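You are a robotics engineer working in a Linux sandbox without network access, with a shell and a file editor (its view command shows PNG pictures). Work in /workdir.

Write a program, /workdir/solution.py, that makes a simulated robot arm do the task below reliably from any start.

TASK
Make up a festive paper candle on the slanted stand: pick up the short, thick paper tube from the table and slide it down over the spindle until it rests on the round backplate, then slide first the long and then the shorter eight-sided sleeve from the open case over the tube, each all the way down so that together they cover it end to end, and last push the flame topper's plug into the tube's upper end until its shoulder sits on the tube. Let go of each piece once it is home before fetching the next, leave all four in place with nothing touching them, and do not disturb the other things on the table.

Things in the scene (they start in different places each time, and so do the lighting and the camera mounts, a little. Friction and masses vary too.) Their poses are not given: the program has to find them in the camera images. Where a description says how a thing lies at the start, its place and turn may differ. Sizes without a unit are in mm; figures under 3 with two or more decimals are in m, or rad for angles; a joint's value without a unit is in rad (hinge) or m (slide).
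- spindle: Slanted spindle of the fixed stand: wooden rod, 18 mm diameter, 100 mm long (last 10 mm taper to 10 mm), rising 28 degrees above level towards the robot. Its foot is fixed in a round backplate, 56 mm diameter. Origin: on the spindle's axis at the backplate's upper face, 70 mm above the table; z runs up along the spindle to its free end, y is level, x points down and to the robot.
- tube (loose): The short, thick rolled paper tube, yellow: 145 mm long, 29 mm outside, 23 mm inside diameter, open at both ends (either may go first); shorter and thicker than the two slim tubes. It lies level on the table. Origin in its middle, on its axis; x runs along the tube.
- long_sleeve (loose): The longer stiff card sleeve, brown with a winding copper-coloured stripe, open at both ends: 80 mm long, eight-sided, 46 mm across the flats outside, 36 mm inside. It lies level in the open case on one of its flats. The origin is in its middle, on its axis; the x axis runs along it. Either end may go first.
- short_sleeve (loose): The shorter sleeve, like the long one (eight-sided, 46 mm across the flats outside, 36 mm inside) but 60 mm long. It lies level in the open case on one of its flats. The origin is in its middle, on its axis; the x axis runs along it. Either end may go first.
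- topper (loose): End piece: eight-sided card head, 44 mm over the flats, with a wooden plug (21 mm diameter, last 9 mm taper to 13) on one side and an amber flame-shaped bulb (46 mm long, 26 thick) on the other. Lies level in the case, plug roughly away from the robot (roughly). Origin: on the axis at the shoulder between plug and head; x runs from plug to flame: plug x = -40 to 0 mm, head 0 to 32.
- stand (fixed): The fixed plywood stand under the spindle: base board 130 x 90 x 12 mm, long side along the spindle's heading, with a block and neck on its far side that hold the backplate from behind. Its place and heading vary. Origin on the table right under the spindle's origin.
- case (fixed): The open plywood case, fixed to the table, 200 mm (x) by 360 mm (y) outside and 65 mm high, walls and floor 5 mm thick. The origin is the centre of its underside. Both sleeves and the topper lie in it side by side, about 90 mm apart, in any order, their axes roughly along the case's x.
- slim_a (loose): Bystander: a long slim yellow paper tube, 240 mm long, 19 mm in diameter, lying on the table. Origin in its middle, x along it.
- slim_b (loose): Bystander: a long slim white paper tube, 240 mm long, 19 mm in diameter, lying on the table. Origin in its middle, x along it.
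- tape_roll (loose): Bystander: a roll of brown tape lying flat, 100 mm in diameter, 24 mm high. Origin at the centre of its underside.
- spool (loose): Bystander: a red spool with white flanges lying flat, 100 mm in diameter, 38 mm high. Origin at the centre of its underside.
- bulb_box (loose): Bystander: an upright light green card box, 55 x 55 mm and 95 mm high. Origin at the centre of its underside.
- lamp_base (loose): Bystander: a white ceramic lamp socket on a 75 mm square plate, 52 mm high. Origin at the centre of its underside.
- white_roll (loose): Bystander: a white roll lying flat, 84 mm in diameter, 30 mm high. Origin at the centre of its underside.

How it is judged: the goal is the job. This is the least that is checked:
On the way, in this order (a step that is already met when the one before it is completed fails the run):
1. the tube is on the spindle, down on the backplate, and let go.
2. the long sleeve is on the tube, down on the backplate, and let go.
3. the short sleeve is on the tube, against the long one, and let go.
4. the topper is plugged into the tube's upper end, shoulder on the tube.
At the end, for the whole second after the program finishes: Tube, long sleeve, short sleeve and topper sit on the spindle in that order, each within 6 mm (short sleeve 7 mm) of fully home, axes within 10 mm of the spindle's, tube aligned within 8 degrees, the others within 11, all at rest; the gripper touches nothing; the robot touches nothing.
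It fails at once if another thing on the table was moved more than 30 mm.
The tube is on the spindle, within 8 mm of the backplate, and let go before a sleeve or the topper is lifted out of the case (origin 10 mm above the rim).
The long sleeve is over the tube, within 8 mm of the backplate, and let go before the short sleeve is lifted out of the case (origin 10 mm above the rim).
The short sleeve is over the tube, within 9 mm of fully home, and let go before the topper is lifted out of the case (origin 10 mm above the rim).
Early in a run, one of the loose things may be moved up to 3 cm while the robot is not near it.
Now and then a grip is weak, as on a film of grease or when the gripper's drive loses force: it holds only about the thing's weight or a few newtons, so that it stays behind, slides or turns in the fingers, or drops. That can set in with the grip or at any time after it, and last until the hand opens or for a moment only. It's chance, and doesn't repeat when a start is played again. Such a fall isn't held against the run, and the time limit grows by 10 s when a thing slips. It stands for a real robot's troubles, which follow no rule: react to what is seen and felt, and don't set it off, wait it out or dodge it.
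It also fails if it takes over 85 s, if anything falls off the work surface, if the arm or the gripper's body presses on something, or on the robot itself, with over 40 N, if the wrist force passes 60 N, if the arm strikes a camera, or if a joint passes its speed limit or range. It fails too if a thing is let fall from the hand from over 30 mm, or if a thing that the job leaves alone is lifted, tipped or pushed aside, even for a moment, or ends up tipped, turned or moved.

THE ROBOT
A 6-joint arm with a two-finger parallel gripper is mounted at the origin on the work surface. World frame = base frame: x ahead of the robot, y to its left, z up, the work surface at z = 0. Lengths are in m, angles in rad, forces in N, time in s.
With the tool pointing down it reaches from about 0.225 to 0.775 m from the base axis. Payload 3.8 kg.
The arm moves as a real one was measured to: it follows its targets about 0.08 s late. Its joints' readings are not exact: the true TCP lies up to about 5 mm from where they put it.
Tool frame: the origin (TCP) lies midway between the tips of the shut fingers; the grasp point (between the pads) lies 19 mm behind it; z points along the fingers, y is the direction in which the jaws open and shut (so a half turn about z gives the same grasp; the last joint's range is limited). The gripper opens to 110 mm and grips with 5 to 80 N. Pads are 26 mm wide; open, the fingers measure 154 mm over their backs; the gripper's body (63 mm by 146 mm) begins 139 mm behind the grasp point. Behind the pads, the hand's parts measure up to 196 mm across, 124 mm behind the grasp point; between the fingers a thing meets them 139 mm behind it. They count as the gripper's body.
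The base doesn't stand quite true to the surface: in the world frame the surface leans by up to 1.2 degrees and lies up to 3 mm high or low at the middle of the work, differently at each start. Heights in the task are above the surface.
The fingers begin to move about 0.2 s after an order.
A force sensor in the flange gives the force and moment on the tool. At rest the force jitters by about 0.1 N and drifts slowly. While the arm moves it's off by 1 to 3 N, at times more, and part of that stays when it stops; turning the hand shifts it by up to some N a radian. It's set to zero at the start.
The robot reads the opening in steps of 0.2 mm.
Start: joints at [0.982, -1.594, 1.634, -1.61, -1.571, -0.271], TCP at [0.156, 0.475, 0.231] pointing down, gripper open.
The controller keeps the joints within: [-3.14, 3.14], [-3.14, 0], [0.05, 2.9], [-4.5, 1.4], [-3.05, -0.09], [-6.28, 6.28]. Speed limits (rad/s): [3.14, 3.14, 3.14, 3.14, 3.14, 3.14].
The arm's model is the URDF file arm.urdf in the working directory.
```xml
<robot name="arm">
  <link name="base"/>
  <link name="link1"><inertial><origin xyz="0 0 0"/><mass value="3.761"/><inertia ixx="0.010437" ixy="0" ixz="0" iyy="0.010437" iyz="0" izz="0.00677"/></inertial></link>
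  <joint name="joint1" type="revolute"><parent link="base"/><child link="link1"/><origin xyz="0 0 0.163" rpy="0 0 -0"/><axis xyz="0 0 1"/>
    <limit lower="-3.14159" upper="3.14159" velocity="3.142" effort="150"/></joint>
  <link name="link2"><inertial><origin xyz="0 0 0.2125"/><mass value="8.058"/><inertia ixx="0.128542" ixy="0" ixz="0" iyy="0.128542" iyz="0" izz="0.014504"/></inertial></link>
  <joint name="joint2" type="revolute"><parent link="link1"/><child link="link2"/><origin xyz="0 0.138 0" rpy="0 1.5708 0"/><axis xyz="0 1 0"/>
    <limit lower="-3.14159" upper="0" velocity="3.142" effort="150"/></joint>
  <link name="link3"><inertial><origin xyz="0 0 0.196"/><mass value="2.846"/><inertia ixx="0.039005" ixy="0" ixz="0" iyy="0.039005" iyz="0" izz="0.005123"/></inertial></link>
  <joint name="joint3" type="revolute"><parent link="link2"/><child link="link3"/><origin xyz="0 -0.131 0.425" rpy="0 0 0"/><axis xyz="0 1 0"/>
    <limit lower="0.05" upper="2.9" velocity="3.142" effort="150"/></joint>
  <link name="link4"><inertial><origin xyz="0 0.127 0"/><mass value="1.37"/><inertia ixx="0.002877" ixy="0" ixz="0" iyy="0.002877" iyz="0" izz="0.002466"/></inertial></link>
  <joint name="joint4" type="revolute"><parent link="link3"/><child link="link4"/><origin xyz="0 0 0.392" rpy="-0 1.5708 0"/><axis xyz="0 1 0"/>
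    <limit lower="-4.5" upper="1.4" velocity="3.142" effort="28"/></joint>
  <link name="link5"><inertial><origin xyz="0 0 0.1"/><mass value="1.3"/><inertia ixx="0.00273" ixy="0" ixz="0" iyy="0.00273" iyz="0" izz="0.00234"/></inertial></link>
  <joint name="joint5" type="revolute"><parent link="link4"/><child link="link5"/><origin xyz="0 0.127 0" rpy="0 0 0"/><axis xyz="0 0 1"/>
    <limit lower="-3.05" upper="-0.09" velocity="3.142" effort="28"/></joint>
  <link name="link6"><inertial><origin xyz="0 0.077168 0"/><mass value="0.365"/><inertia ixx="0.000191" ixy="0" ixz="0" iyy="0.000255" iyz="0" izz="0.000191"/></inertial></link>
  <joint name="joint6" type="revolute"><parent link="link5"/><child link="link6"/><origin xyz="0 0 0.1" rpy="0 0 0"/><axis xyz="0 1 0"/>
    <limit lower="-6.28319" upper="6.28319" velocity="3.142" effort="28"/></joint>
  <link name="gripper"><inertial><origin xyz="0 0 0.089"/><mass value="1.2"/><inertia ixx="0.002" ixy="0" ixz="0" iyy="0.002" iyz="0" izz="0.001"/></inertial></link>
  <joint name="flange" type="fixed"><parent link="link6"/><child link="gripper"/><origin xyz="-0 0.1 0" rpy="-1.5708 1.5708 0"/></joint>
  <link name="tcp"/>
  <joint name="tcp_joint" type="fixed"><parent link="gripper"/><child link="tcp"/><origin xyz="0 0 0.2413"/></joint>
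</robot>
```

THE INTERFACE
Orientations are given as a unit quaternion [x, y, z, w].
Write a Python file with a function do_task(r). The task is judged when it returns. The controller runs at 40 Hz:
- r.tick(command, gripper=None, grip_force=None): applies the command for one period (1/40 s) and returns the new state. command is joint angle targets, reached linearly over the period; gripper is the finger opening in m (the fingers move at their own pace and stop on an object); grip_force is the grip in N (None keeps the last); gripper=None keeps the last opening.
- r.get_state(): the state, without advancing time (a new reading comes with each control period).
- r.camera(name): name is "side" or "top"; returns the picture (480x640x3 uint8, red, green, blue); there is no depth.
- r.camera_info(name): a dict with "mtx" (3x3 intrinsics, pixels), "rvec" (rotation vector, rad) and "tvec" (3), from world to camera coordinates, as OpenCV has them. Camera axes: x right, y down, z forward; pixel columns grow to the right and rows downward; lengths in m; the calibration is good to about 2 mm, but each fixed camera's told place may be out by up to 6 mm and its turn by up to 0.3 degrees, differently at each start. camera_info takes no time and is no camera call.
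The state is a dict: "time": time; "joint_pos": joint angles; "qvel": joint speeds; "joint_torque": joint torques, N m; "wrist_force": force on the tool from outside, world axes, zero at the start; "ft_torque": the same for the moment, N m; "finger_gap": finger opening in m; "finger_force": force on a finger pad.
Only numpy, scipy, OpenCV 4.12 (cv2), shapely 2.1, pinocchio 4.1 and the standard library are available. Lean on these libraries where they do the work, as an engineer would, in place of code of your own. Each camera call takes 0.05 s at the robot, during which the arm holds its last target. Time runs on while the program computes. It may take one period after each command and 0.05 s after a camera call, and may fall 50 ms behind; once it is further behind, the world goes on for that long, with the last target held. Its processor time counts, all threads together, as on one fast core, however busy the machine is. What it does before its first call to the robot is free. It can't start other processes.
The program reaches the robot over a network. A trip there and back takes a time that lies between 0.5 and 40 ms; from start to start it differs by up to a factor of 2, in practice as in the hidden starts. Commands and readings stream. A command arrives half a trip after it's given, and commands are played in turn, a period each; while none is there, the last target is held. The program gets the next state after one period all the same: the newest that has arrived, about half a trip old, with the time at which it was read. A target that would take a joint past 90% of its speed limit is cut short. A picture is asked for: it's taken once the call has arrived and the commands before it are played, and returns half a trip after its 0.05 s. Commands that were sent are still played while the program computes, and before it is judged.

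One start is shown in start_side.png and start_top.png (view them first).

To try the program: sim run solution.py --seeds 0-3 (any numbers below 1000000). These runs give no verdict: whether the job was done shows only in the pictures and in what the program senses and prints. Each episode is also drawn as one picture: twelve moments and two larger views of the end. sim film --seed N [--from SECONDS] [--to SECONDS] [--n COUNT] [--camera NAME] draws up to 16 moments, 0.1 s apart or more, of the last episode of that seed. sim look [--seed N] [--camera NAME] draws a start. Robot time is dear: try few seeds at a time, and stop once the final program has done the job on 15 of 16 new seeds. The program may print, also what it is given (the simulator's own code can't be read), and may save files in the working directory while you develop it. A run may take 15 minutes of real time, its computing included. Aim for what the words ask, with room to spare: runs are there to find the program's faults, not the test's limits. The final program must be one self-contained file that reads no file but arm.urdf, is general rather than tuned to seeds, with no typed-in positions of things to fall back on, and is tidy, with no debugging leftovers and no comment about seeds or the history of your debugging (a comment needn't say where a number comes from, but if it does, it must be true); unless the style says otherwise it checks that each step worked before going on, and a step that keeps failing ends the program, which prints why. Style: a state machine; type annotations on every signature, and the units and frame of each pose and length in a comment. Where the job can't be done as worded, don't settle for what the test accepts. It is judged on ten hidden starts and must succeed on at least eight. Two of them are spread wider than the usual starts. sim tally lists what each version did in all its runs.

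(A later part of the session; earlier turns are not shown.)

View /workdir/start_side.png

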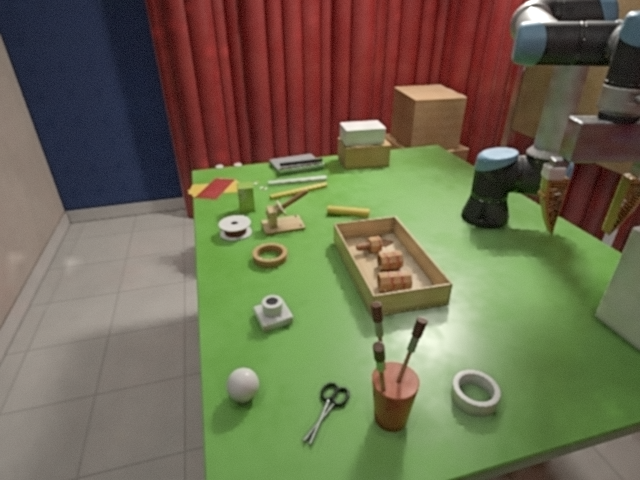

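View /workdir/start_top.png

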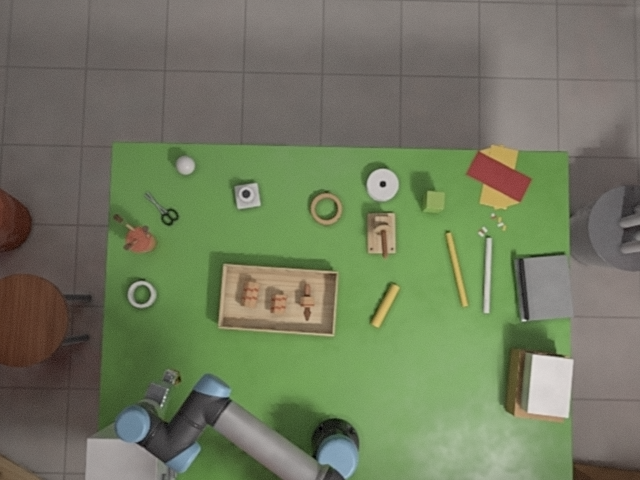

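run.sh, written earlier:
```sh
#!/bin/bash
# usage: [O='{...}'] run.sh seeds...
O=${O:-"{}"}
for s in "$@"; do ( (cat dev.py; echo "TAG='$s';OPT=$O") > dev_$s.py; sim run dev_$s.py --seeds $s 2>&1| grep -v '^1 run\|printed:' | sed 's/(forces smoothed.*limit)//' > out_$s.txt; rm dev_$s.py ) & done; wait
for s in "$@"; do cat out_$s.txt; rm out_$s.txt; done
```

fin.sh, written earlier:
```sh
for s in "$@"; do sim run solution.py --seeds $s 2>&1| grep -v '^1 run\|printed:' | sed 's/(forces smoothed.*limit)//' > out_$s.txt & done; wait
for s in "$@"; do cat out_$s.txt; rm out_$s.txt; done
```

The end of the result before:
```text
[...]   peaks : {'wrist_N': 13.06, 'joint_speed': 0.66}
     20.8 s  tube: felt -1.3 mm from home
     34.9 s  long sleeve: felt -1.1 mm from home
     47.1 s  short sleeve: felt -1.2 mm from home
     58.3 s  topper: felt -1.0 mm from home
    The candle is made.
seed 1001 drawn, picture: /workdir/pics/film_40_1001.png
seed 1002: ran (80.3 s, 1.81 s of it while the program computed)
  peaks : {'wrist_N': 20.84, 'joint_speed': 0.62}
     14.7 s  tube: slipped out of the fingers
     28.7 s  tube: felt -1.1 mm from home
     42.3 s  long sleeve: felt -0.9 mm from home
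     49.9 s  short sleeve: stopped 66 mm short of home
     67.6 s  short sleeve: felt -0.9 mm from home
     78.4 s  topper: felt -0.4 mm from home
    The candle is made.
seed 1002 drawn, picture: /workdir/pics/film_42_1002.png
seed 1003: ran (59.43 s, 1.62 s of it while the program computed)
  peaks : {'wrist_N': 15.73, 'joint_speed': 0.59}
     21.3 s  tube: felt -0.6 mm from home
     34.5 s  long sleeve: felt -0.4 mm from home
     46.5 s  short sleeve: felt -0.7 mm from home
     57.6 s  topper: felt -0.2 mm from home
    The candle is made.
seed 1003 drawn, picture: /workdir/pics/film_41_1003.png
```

```bash
cd /workdir; bash fin.sh 1004 1005 1006 1007; bash fin.sh 1008 1009 1010 1011
```

View /workdir/pics/film_42_1002.png

```text
seed 1004: ran (60.75 s, 1.79 s of it while the program computed)
  peaks : {'wrist_N': 11.85, 'joint_speed': 0.64}
     22.0 s  tube: felt -0.8 mm from home
     36.0 s  long sleeve: felt -0.7 mm from home
     48.0 s  short sleeve: felt -1.1 mm from home
     58.9 s  topper: felt -0.4 mm from home
    The candle is made.
seed 1004 drawn, picture: /workdir/pics/film_44_1004.png
seed 1005: ran (60.74 s, 1.81 s of it while the program computed)
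  peaks : {'wrist_N': 14.33, 'joint_speed': 0.62}
     22.4 s  tube: felt -0.8 mm from home
     35.7 s  long sleeve: felt -0.5 mm from home
     47.7 s  short sleeve: felt -0.7 mm from home
     58.9 s  topper: felt -0.4 mm from home
    The candle is made.
seed 1005 drawn, picture: /workdir/pics/film_47_1005.png
seed 1006: ran (71.71 s, 1.85 s of it while the program computed)
  peaks : {'wrist_N': 14.95, 'joint_speed': 0.65}
     21.1 s  tube: felt -0.8 mm from home
     34.2 s  long sleeve: felt -0.9 mm from home
     41.5 s  short sleeve: stopped 67 mm short of home
     58.6 s  short sleeve: felt -1.9 mm from home
     69.8 s  topper: felt -1.0 mm from home
    The candle is made.
seed 1006 drawn, picture: /workdir/pics/film_45_1006.png
seed 1007: ran (58.69 s, 1.44 s of it while the program computed)
  peaks : {'wrist_N': 10.51, 'joint_speed': 0.66}
     21.6 s  tube: felt -0.6 mm from home
     34.4 s  long sleeve: felt -0.5 mm from home
     46.2 s  short sleeve: felt -0.6 mm from home
     56.8 s  topper: felt -0.2 mm from home
    The candle is made.
seed 1007 drawn, picture: /workdir/pics/film_46_1007.png
seed 1008: ran (59.06 s, 1.51 s of it while the program computed)
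  peaks : {'wrist_N': 17.24, 'joint_speed': 0.57}
     21.5 s  tube: felt -1.3 mm from home
     34.5 s  long sleeve: felt -1.1 mm from home
     46.2 s  short sleeve: felt -0.6 mm from home
     57.2 s  topper: felt -0.9 mm from home
    The candle is made.
seed 1008 drawn, picture: /workdir/pics/film_49_1008.png
seed 1009: ran (59.83 s, 1.91 s of it while the program computed)
  peaks : {'wrist_N': 13.29, 'joint_speed': 0.66}
     21.5 s  tube: felt -0.7 mm from home
     34.9 s  long sleeve: felt -0.8 mm from home
     46.9 s  short sleeve: felt -0.6 mm from home
     58.0 s  topper: felt -0.3 mm from home
    The candle is made.
seed 1009 drawn, picture: /workdir/pics/film_48_1009.png
seed 1010: ran (59.36 s, 1.54 s of it while the program computed)
  peaks : {'wrist_N': 12.77, 'joint_speed': 0.6}
     21.1 s  tube: felt -0.8 mm from home
     34.5 s  long sleeve: felt -0.8 mm from home
     46.4 s  short sleeve: felt -0.8 mm from home
     57.5 s  topper: felt -1.0 mm from home
    The candle is made.
seed 1010 drawn, picture: /workdir/pics/film_51_1010.png
seed 1011: ran (66.07 s, 1.71 s of it while the program computed)
  peaks : {'wrist_N': 13.24, 'joint_speed': 0.67}
     20.6 s  tube: felt -0.4 mm from home
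     33.8 s  long sleeve: felt -0.5 mm from home
     45.1 s  short sleeve: felt -0.6 mm from home
     51.3 s  topper: slipped out of the fingers
     64.2 s  topper: felt -0.7 mm from home
    The candle is made.
seed 1011 drawn, picture: /workdir/pics/film_50_1011.png
```

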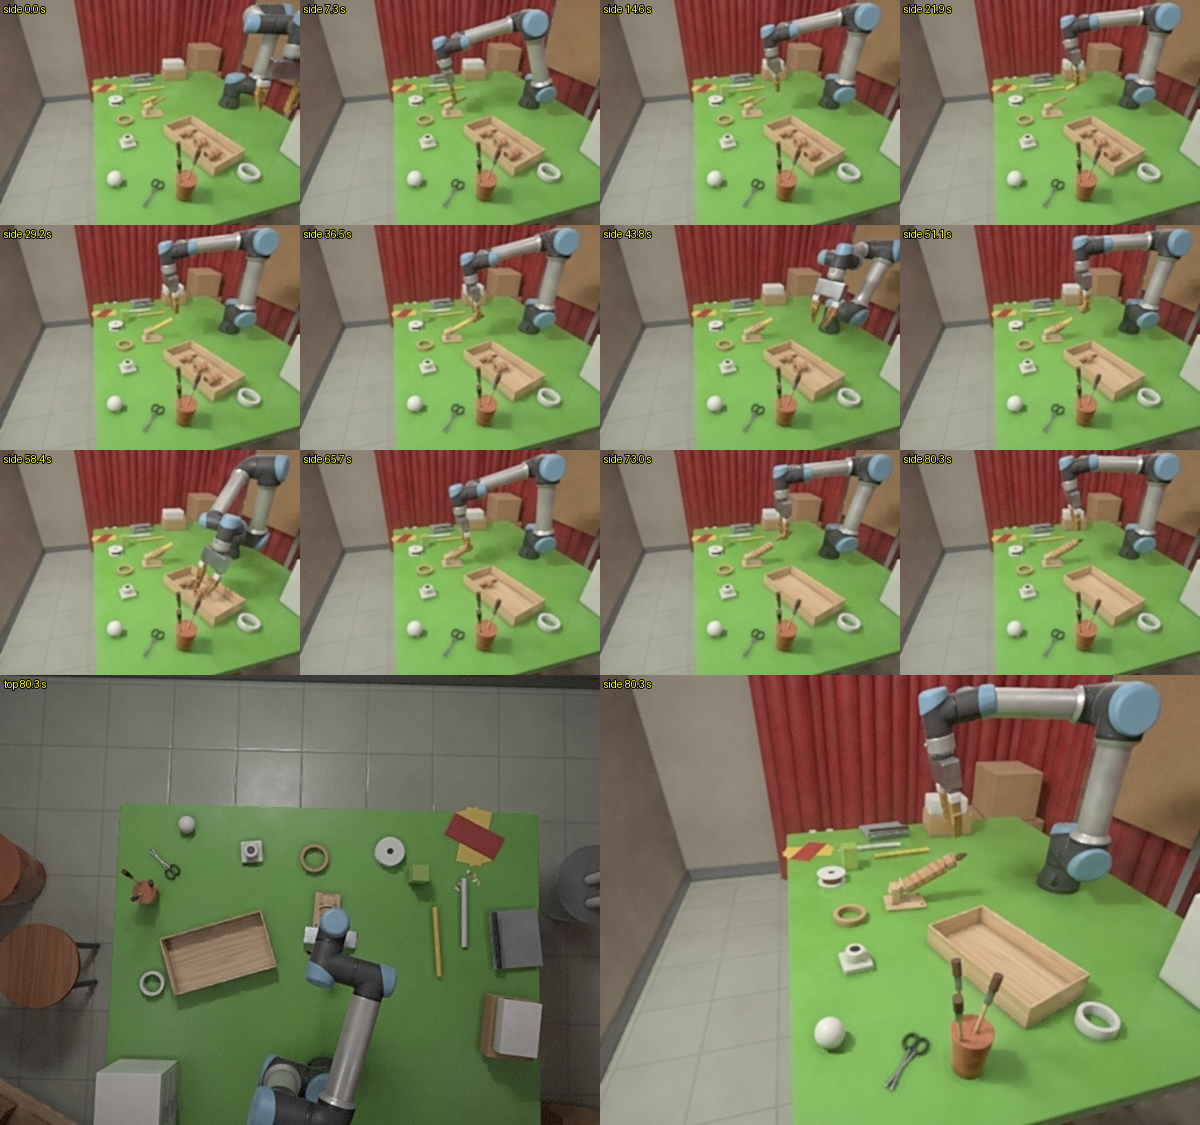

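```bash
cd /workdir; ./run.sh 1002 1006; bash fin.sh 1012 1013 1014 1015
```

```text
seed 1002: ran (67.3 s, 1.97 s of it while the program computed)
  peaks : {'wrist_N': 12.57, 'joint_speed': 0.68}
       0.0 probe tube [ 6.4 -8.3  1.2] [0.  0.5 0. ]
       10.2 pick tube [ 0.58  -0.177  0.02 ] -148  room=66 z=5.8 gap=25.7
          seen [-1.8  0.   0. ] [-0.  0.  0.] 0.65
          slide 0.4 True [1.5 1.3 1.1]
     21.1 s  tube: felt -0.4 mm from home
       22.3 pick long sleeve [0.405 0.462 0.029] -168  room=14 z=0.7 gap=44.3
          seen [-1.3 -0.   2. ] [ 0.  -0.7  0. ] 0.6
          slide 1.6 True [1.3 1.  1.8]
     34.6 s  long sleeve: felt -0.1 mm from home
       35.9 pick short sleeve [0.419 0.372 0.029] -173  room=22 z=0.9 gap=44.2
          seen [-2.5 -0.   1.2] [-0.  1.  0.] 0.54
          slide 2.5 True [1.2 1.  0.7]
     46.4 s  short sleeve: felt -0.3 mm from home
       47.4 pick topper [0.464 0.287 0.028] -171  room=32 z=1.4 gap=42.0
     52.5 s  topper: slipped out of the fingers
       50.2 carry topper WEAK 0.0
       53.5 pick topper [0.464 0.287 0.028] -171  room=32 z=1.4 gap=42.0
          seen [-2.7  0.   0.5] [0. 1. 0.] 0.51
          slide 2.1 True [1.1 1.  1. ]
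     65.4 s  topper: felt -0.4 mm from home
    DONE
seed 1002 drawn, picture: /workdir/pics/film_53_1002.png
seed 1006: ran (58.93 s, 1.5 s of it while the program computed)
  peaks : {'wrist_N': 13.99, 'joint_speed': 0.65}
       0.0 probe tube [ 3.5 -0.9  0.6] [-0.   0.8  0.1]
       10.4 pick tube [ 0.52  -0.135  0.013] -180  room=47 z=-1.7 gap=25.7
          seen [ 0.   0.  -1.3] [0. 0. 0.] 0.54
          slide 2.5 True [1.8 0.9 1.4]
     21.1 s  tube: felt -0.8 mm from home
       22.3 pick long sleeve [0.464 0.327 0.032] -168  room=12 z=4.4 gap=44.5
          seen [-2.5 -0.  -0.5] [ 0.  -2.5  0. ] 0.51
          slide 4.9 True [1.  1.3 1.4]
     34.3 s  long sleeve: felt -0.9 mm from home
       35.6 pick short sleeve [0.498 0.241 0.032] 176  room=27 z=3.7 gap=44.2
          seen [-1.  -0.   1.6] [ 0.  -3.5  0. ] 0.52
          slide 2.7 True [1.1 1.1 1.1]
     45.9 s  short sleeve: felt -0.8 mm from home
       47.2 pick topper [0.483 0.426 0.034] -162  room=35 z=6.7 gap=42.2
          seen [-1.3  0.  -0.9] [ 0. -1.  0.] 0.42
          slide 2.2 True [1.1 1.1 0.9]
     57.1 s  topper: felt -0.4 mm from home
    DONE
seed 1006 drawn, picture: /workdir/pics/film_52_1006.png
seed 1012: ran (59.48 s, 1.89 s of it while the program computed)
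  peaks : {'wrist_N': 13.85, 'joint_speed': 0.64}
     20.4 s  tube: felt -0.7 mm from home
     34.0 s  long sleeve: felt -0.5 mm from home
     46.0 s  short sleeve: felt -0.8 mm from home
     57.6 s  topper: felt -0.3 mm from home
    The candle is made.
seed 1012 drawn, picture: /workdir/pics/film_55_1012.png
seed 1013: ran (75.39 s, 2.26 s of it while the program computed)
  peaks : {'wrist_N': 12.66, 'joint_speed': 0.67}
     21.6 s  tube: felt -0.8 mm from home
     35.4 s  long sleeve: felt -0.6 mm from home
     47.8 s  short sleeve: felt -0.5 mm from home
     55.4 s  topper: stopped 38 mm short of home
     73.5 s  topper: felt -0.7 mm from home
    The candle is made.
seed 1013 drawn, picture: /workdir/pics/film_56_1013.png
seed 1014: ran (70.92 s, 1.68 s of it while the program computed)
  peaks : {'wrist_N': 12.81, 'joint_speed': 0.69}
     20.6 s  tube: felt -0.6 mm from home
     33.9 s  long sleeve: felt -0.5 mm from home
     45.7 s  short sleeve: felt -0.6 mm from home
     52.2 s  topper: stopped 42 mm short of home
     69.1 s  topper: felt -0.7 mm from home
    The candle is made.
seed 1014 drawn, picture: /workdir/pics/film_54_1014.png
seed 1015: ran (59.66 s, 1.52 s of it while the program computed)
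  peaks : {'wrist_N': 16.21, 'joint_speed': 0.64}
     21.3 s  tube: felt -0.5 mm from home
     35.0 s  long sleeve: felt -0.5 mm from home
     46.7 s  short sleeve: felt -0.3 mm from home
     57.8 s  topper: felt -0.1 mm from home
    The candle is made.
seed 1015 drawn, picture: /workdir/pics/film_57_1015.png
```

```bash
cd /workdir; cat > chk.py <<'E'
import cv2,glob,subprocess,numpy as np,ast
A=[];B=[]
for s in range(1000,1016):
    f=cv2.imread(sorted(glob.glob(f'pics/film_*_{s}.png'))[0]);top=cv2.resize(f[675:,:600],(640,480))
    st=cv2.imread(subprocess.run(['sim','look','--seed',str(s),'--camera','top'],capture_output=True,text=True).stdout.split()[-1])
    r=[np.clip((np.log((i[...,2]+4.)/(i[...,1]+4.))+.3)*420,0,255).astype(np.uint8) for i in (st,top)]
    B.append(np.dstack([r[1],r[1],r[0]])[135:350,100:530]);A.append(cv2.resize(f[825:945,850:1020],None,fx=2.53,fy=2.2,interpolation=cv2.INTER_CUBIC)[:,:430])
g=lambda T:np.vstack([np.hstack(T[i:i+4]) for i in range(0,16,4)])
cv2.imwrite('z1.png',np.vstack([g(A),g(B)]))
t=ast.parse(open('solution.py').read())
print('unannotated',[n.name for n in ast.walk(t) if isinstance(n,ast.FunctionDef) and (n.returns is None or any(a.annotation is None and a.arg!='self' for a in n.args.args))])
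import re;src=open('solution.py').read()
print('unused',[n for n in set(re.findall(r'def (\w+)',src)+re.findall(r'^([A-Z_]+) =',src,re.M)) if len(re.findall(r'\b'+n+r'\b',src))<2],re.findall('seed|pickle|debug',src))
E
python3 chk.py; sim tally | tail -8; mv dev.py t?.py tr.py show*.py cap.py chk.py run.sh fin.sh o?.txt old/
```

View /workdir/z1.png

```text
unannotated []
unused ['do_task'] []
version 20, dev_6.py: 1 runs, on seeds 6; peak wrist force 13 N, highest fall 103 mm, largest shift of a thing to be left alone 0 mm
version 21, dev_5.py: 1 runs, on seeds 5; peak wrist force 21 N, highest fall 117 mm, largest shift of a thing to be left alone 0 mm
version 22, dev_9.py: 2 runs, on seeds 9; peak wrist force 20 N, highest fall 141 mm, largest shift of a thing to be left alone 0 mm
version 23, dev_20.py: 1 runs, on seeds 20; peak wrist force 15 N, highest fall 107 mm, largest shift of a thing to be left alone 0 mm
version 24, dev_17.py: 1 runs, on seeds 17; peak wrist force 21 N, highest fall 116 mm, largest shift of a thing to be left alone 0 mm
version 25, solution.py as it stands: 16 runs, on seeds 1000-1015; peak wrist force 21 N, highest fall 1 mm, largest shift of a thing to be left alone 0 mm
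version 26, dev_1006.py: 1 runs, on seeds 1006; peak wrist force 14 N, highest fall 0 mm, largest shift of a thing to be left alone 0 mm
version 27, dev_1002.py: 1 runs, on seeds 1002; peak wrist force 13 N, highest fall 1 mm, largest shift of a thing to be left alone 0 mm
mv: cannot stat 'tr.py': No such file or directory
```

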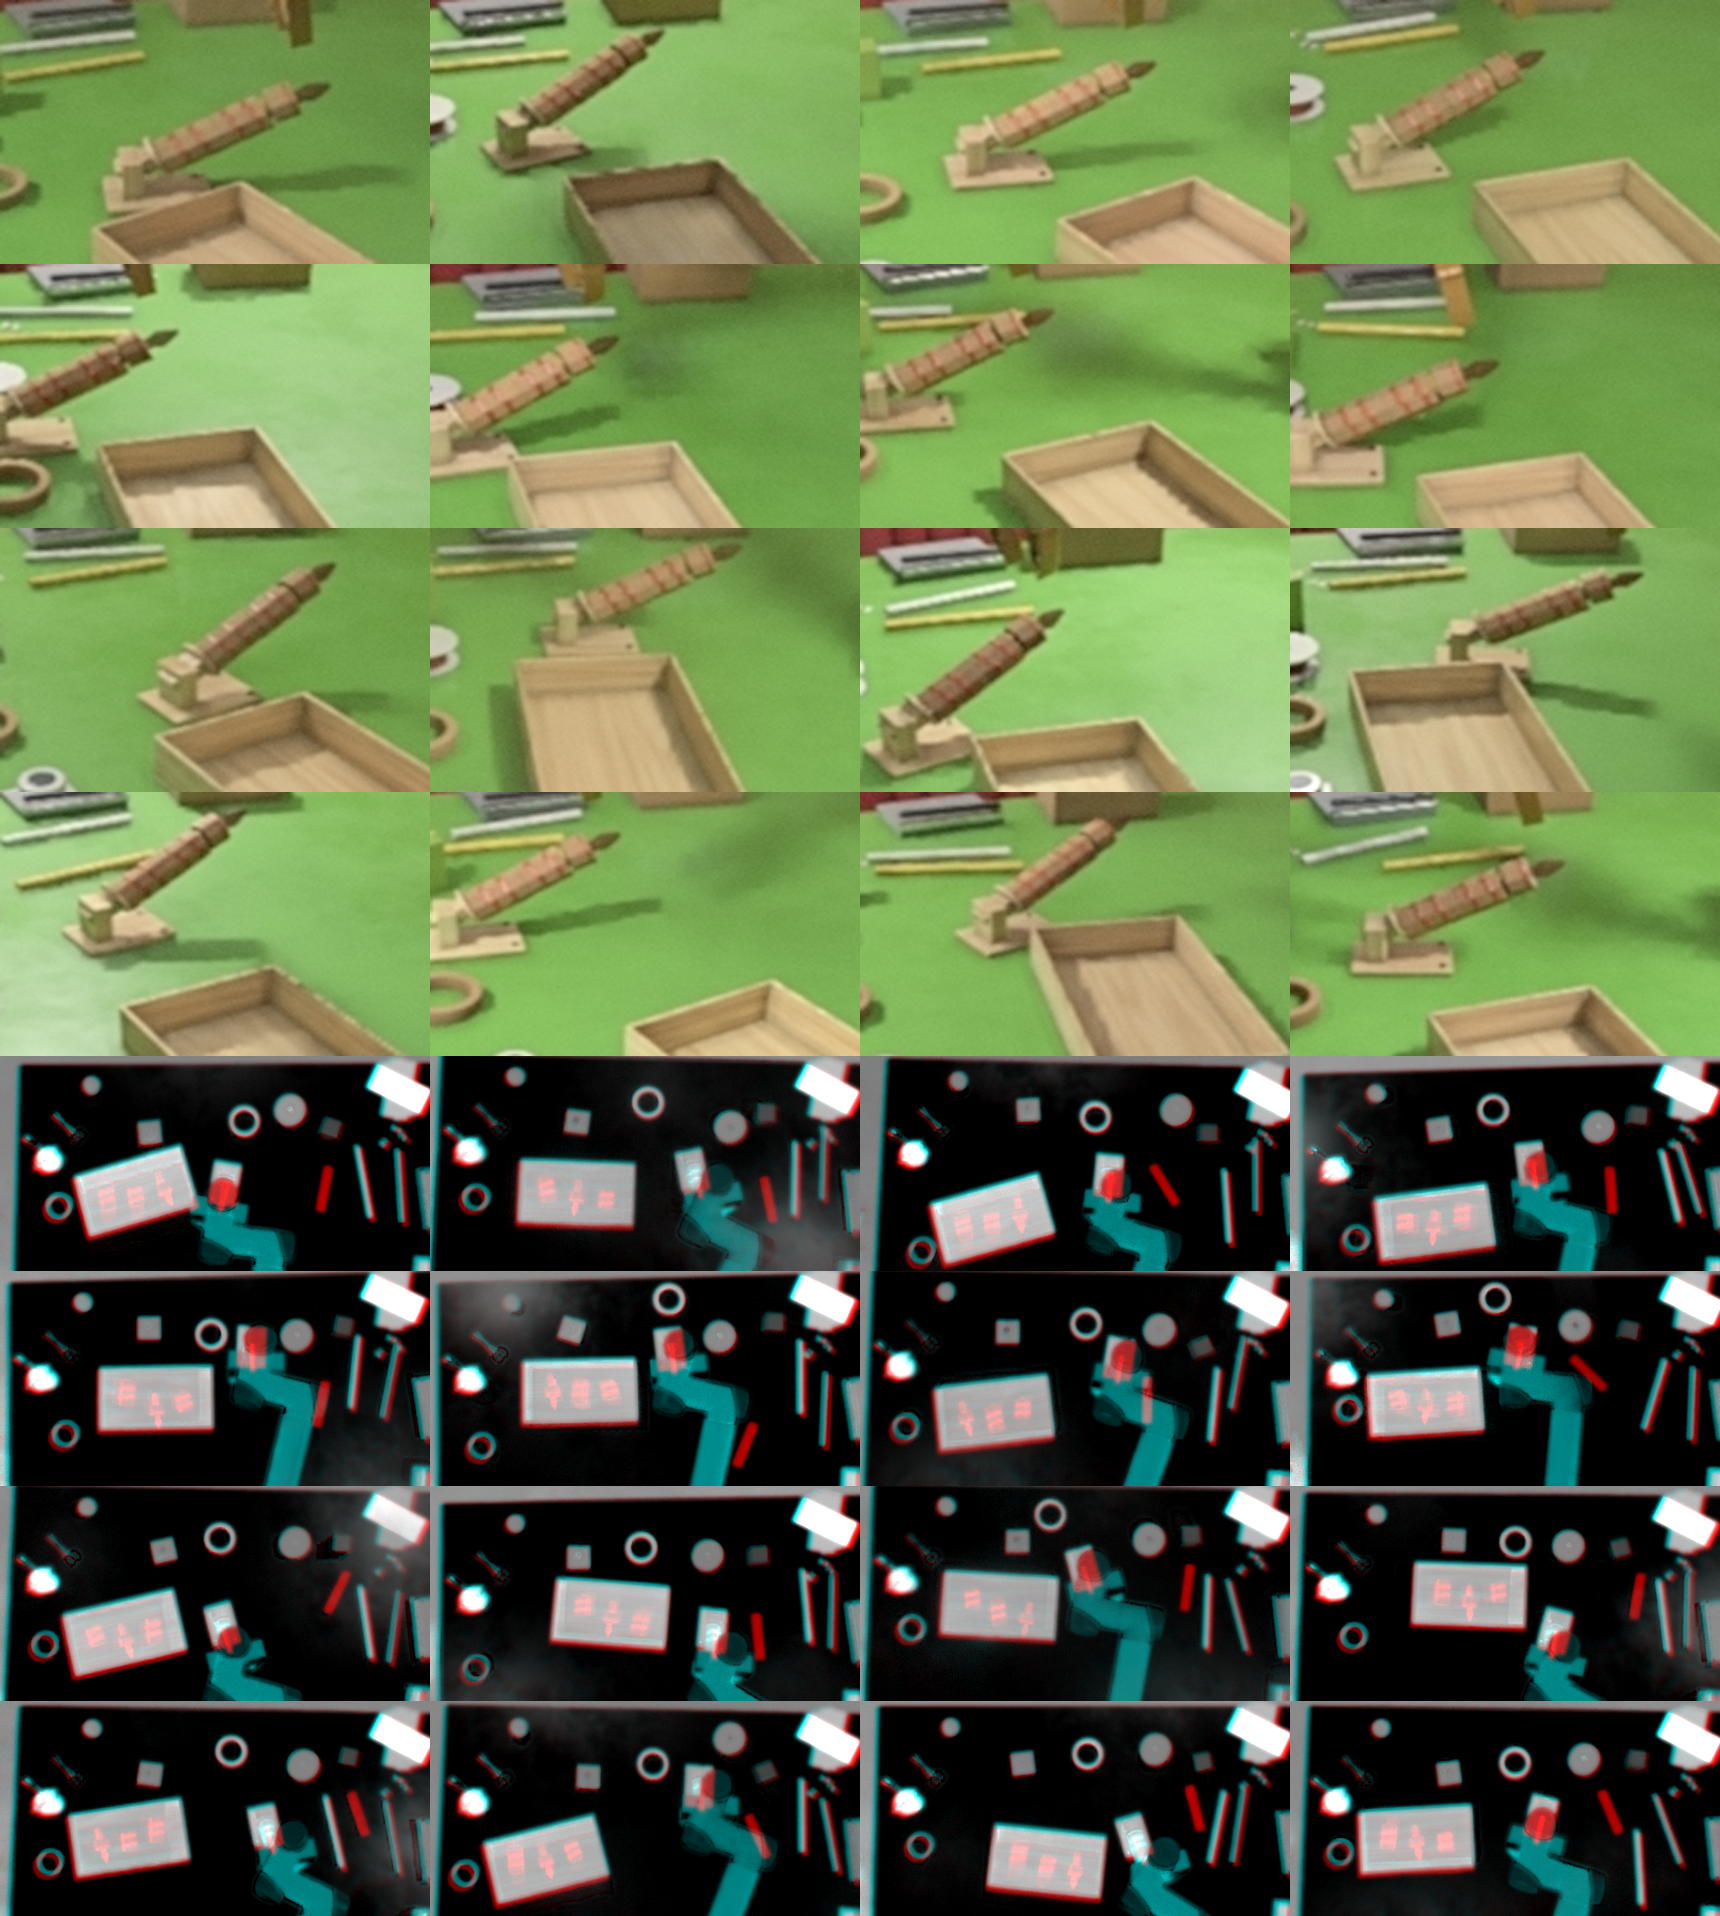

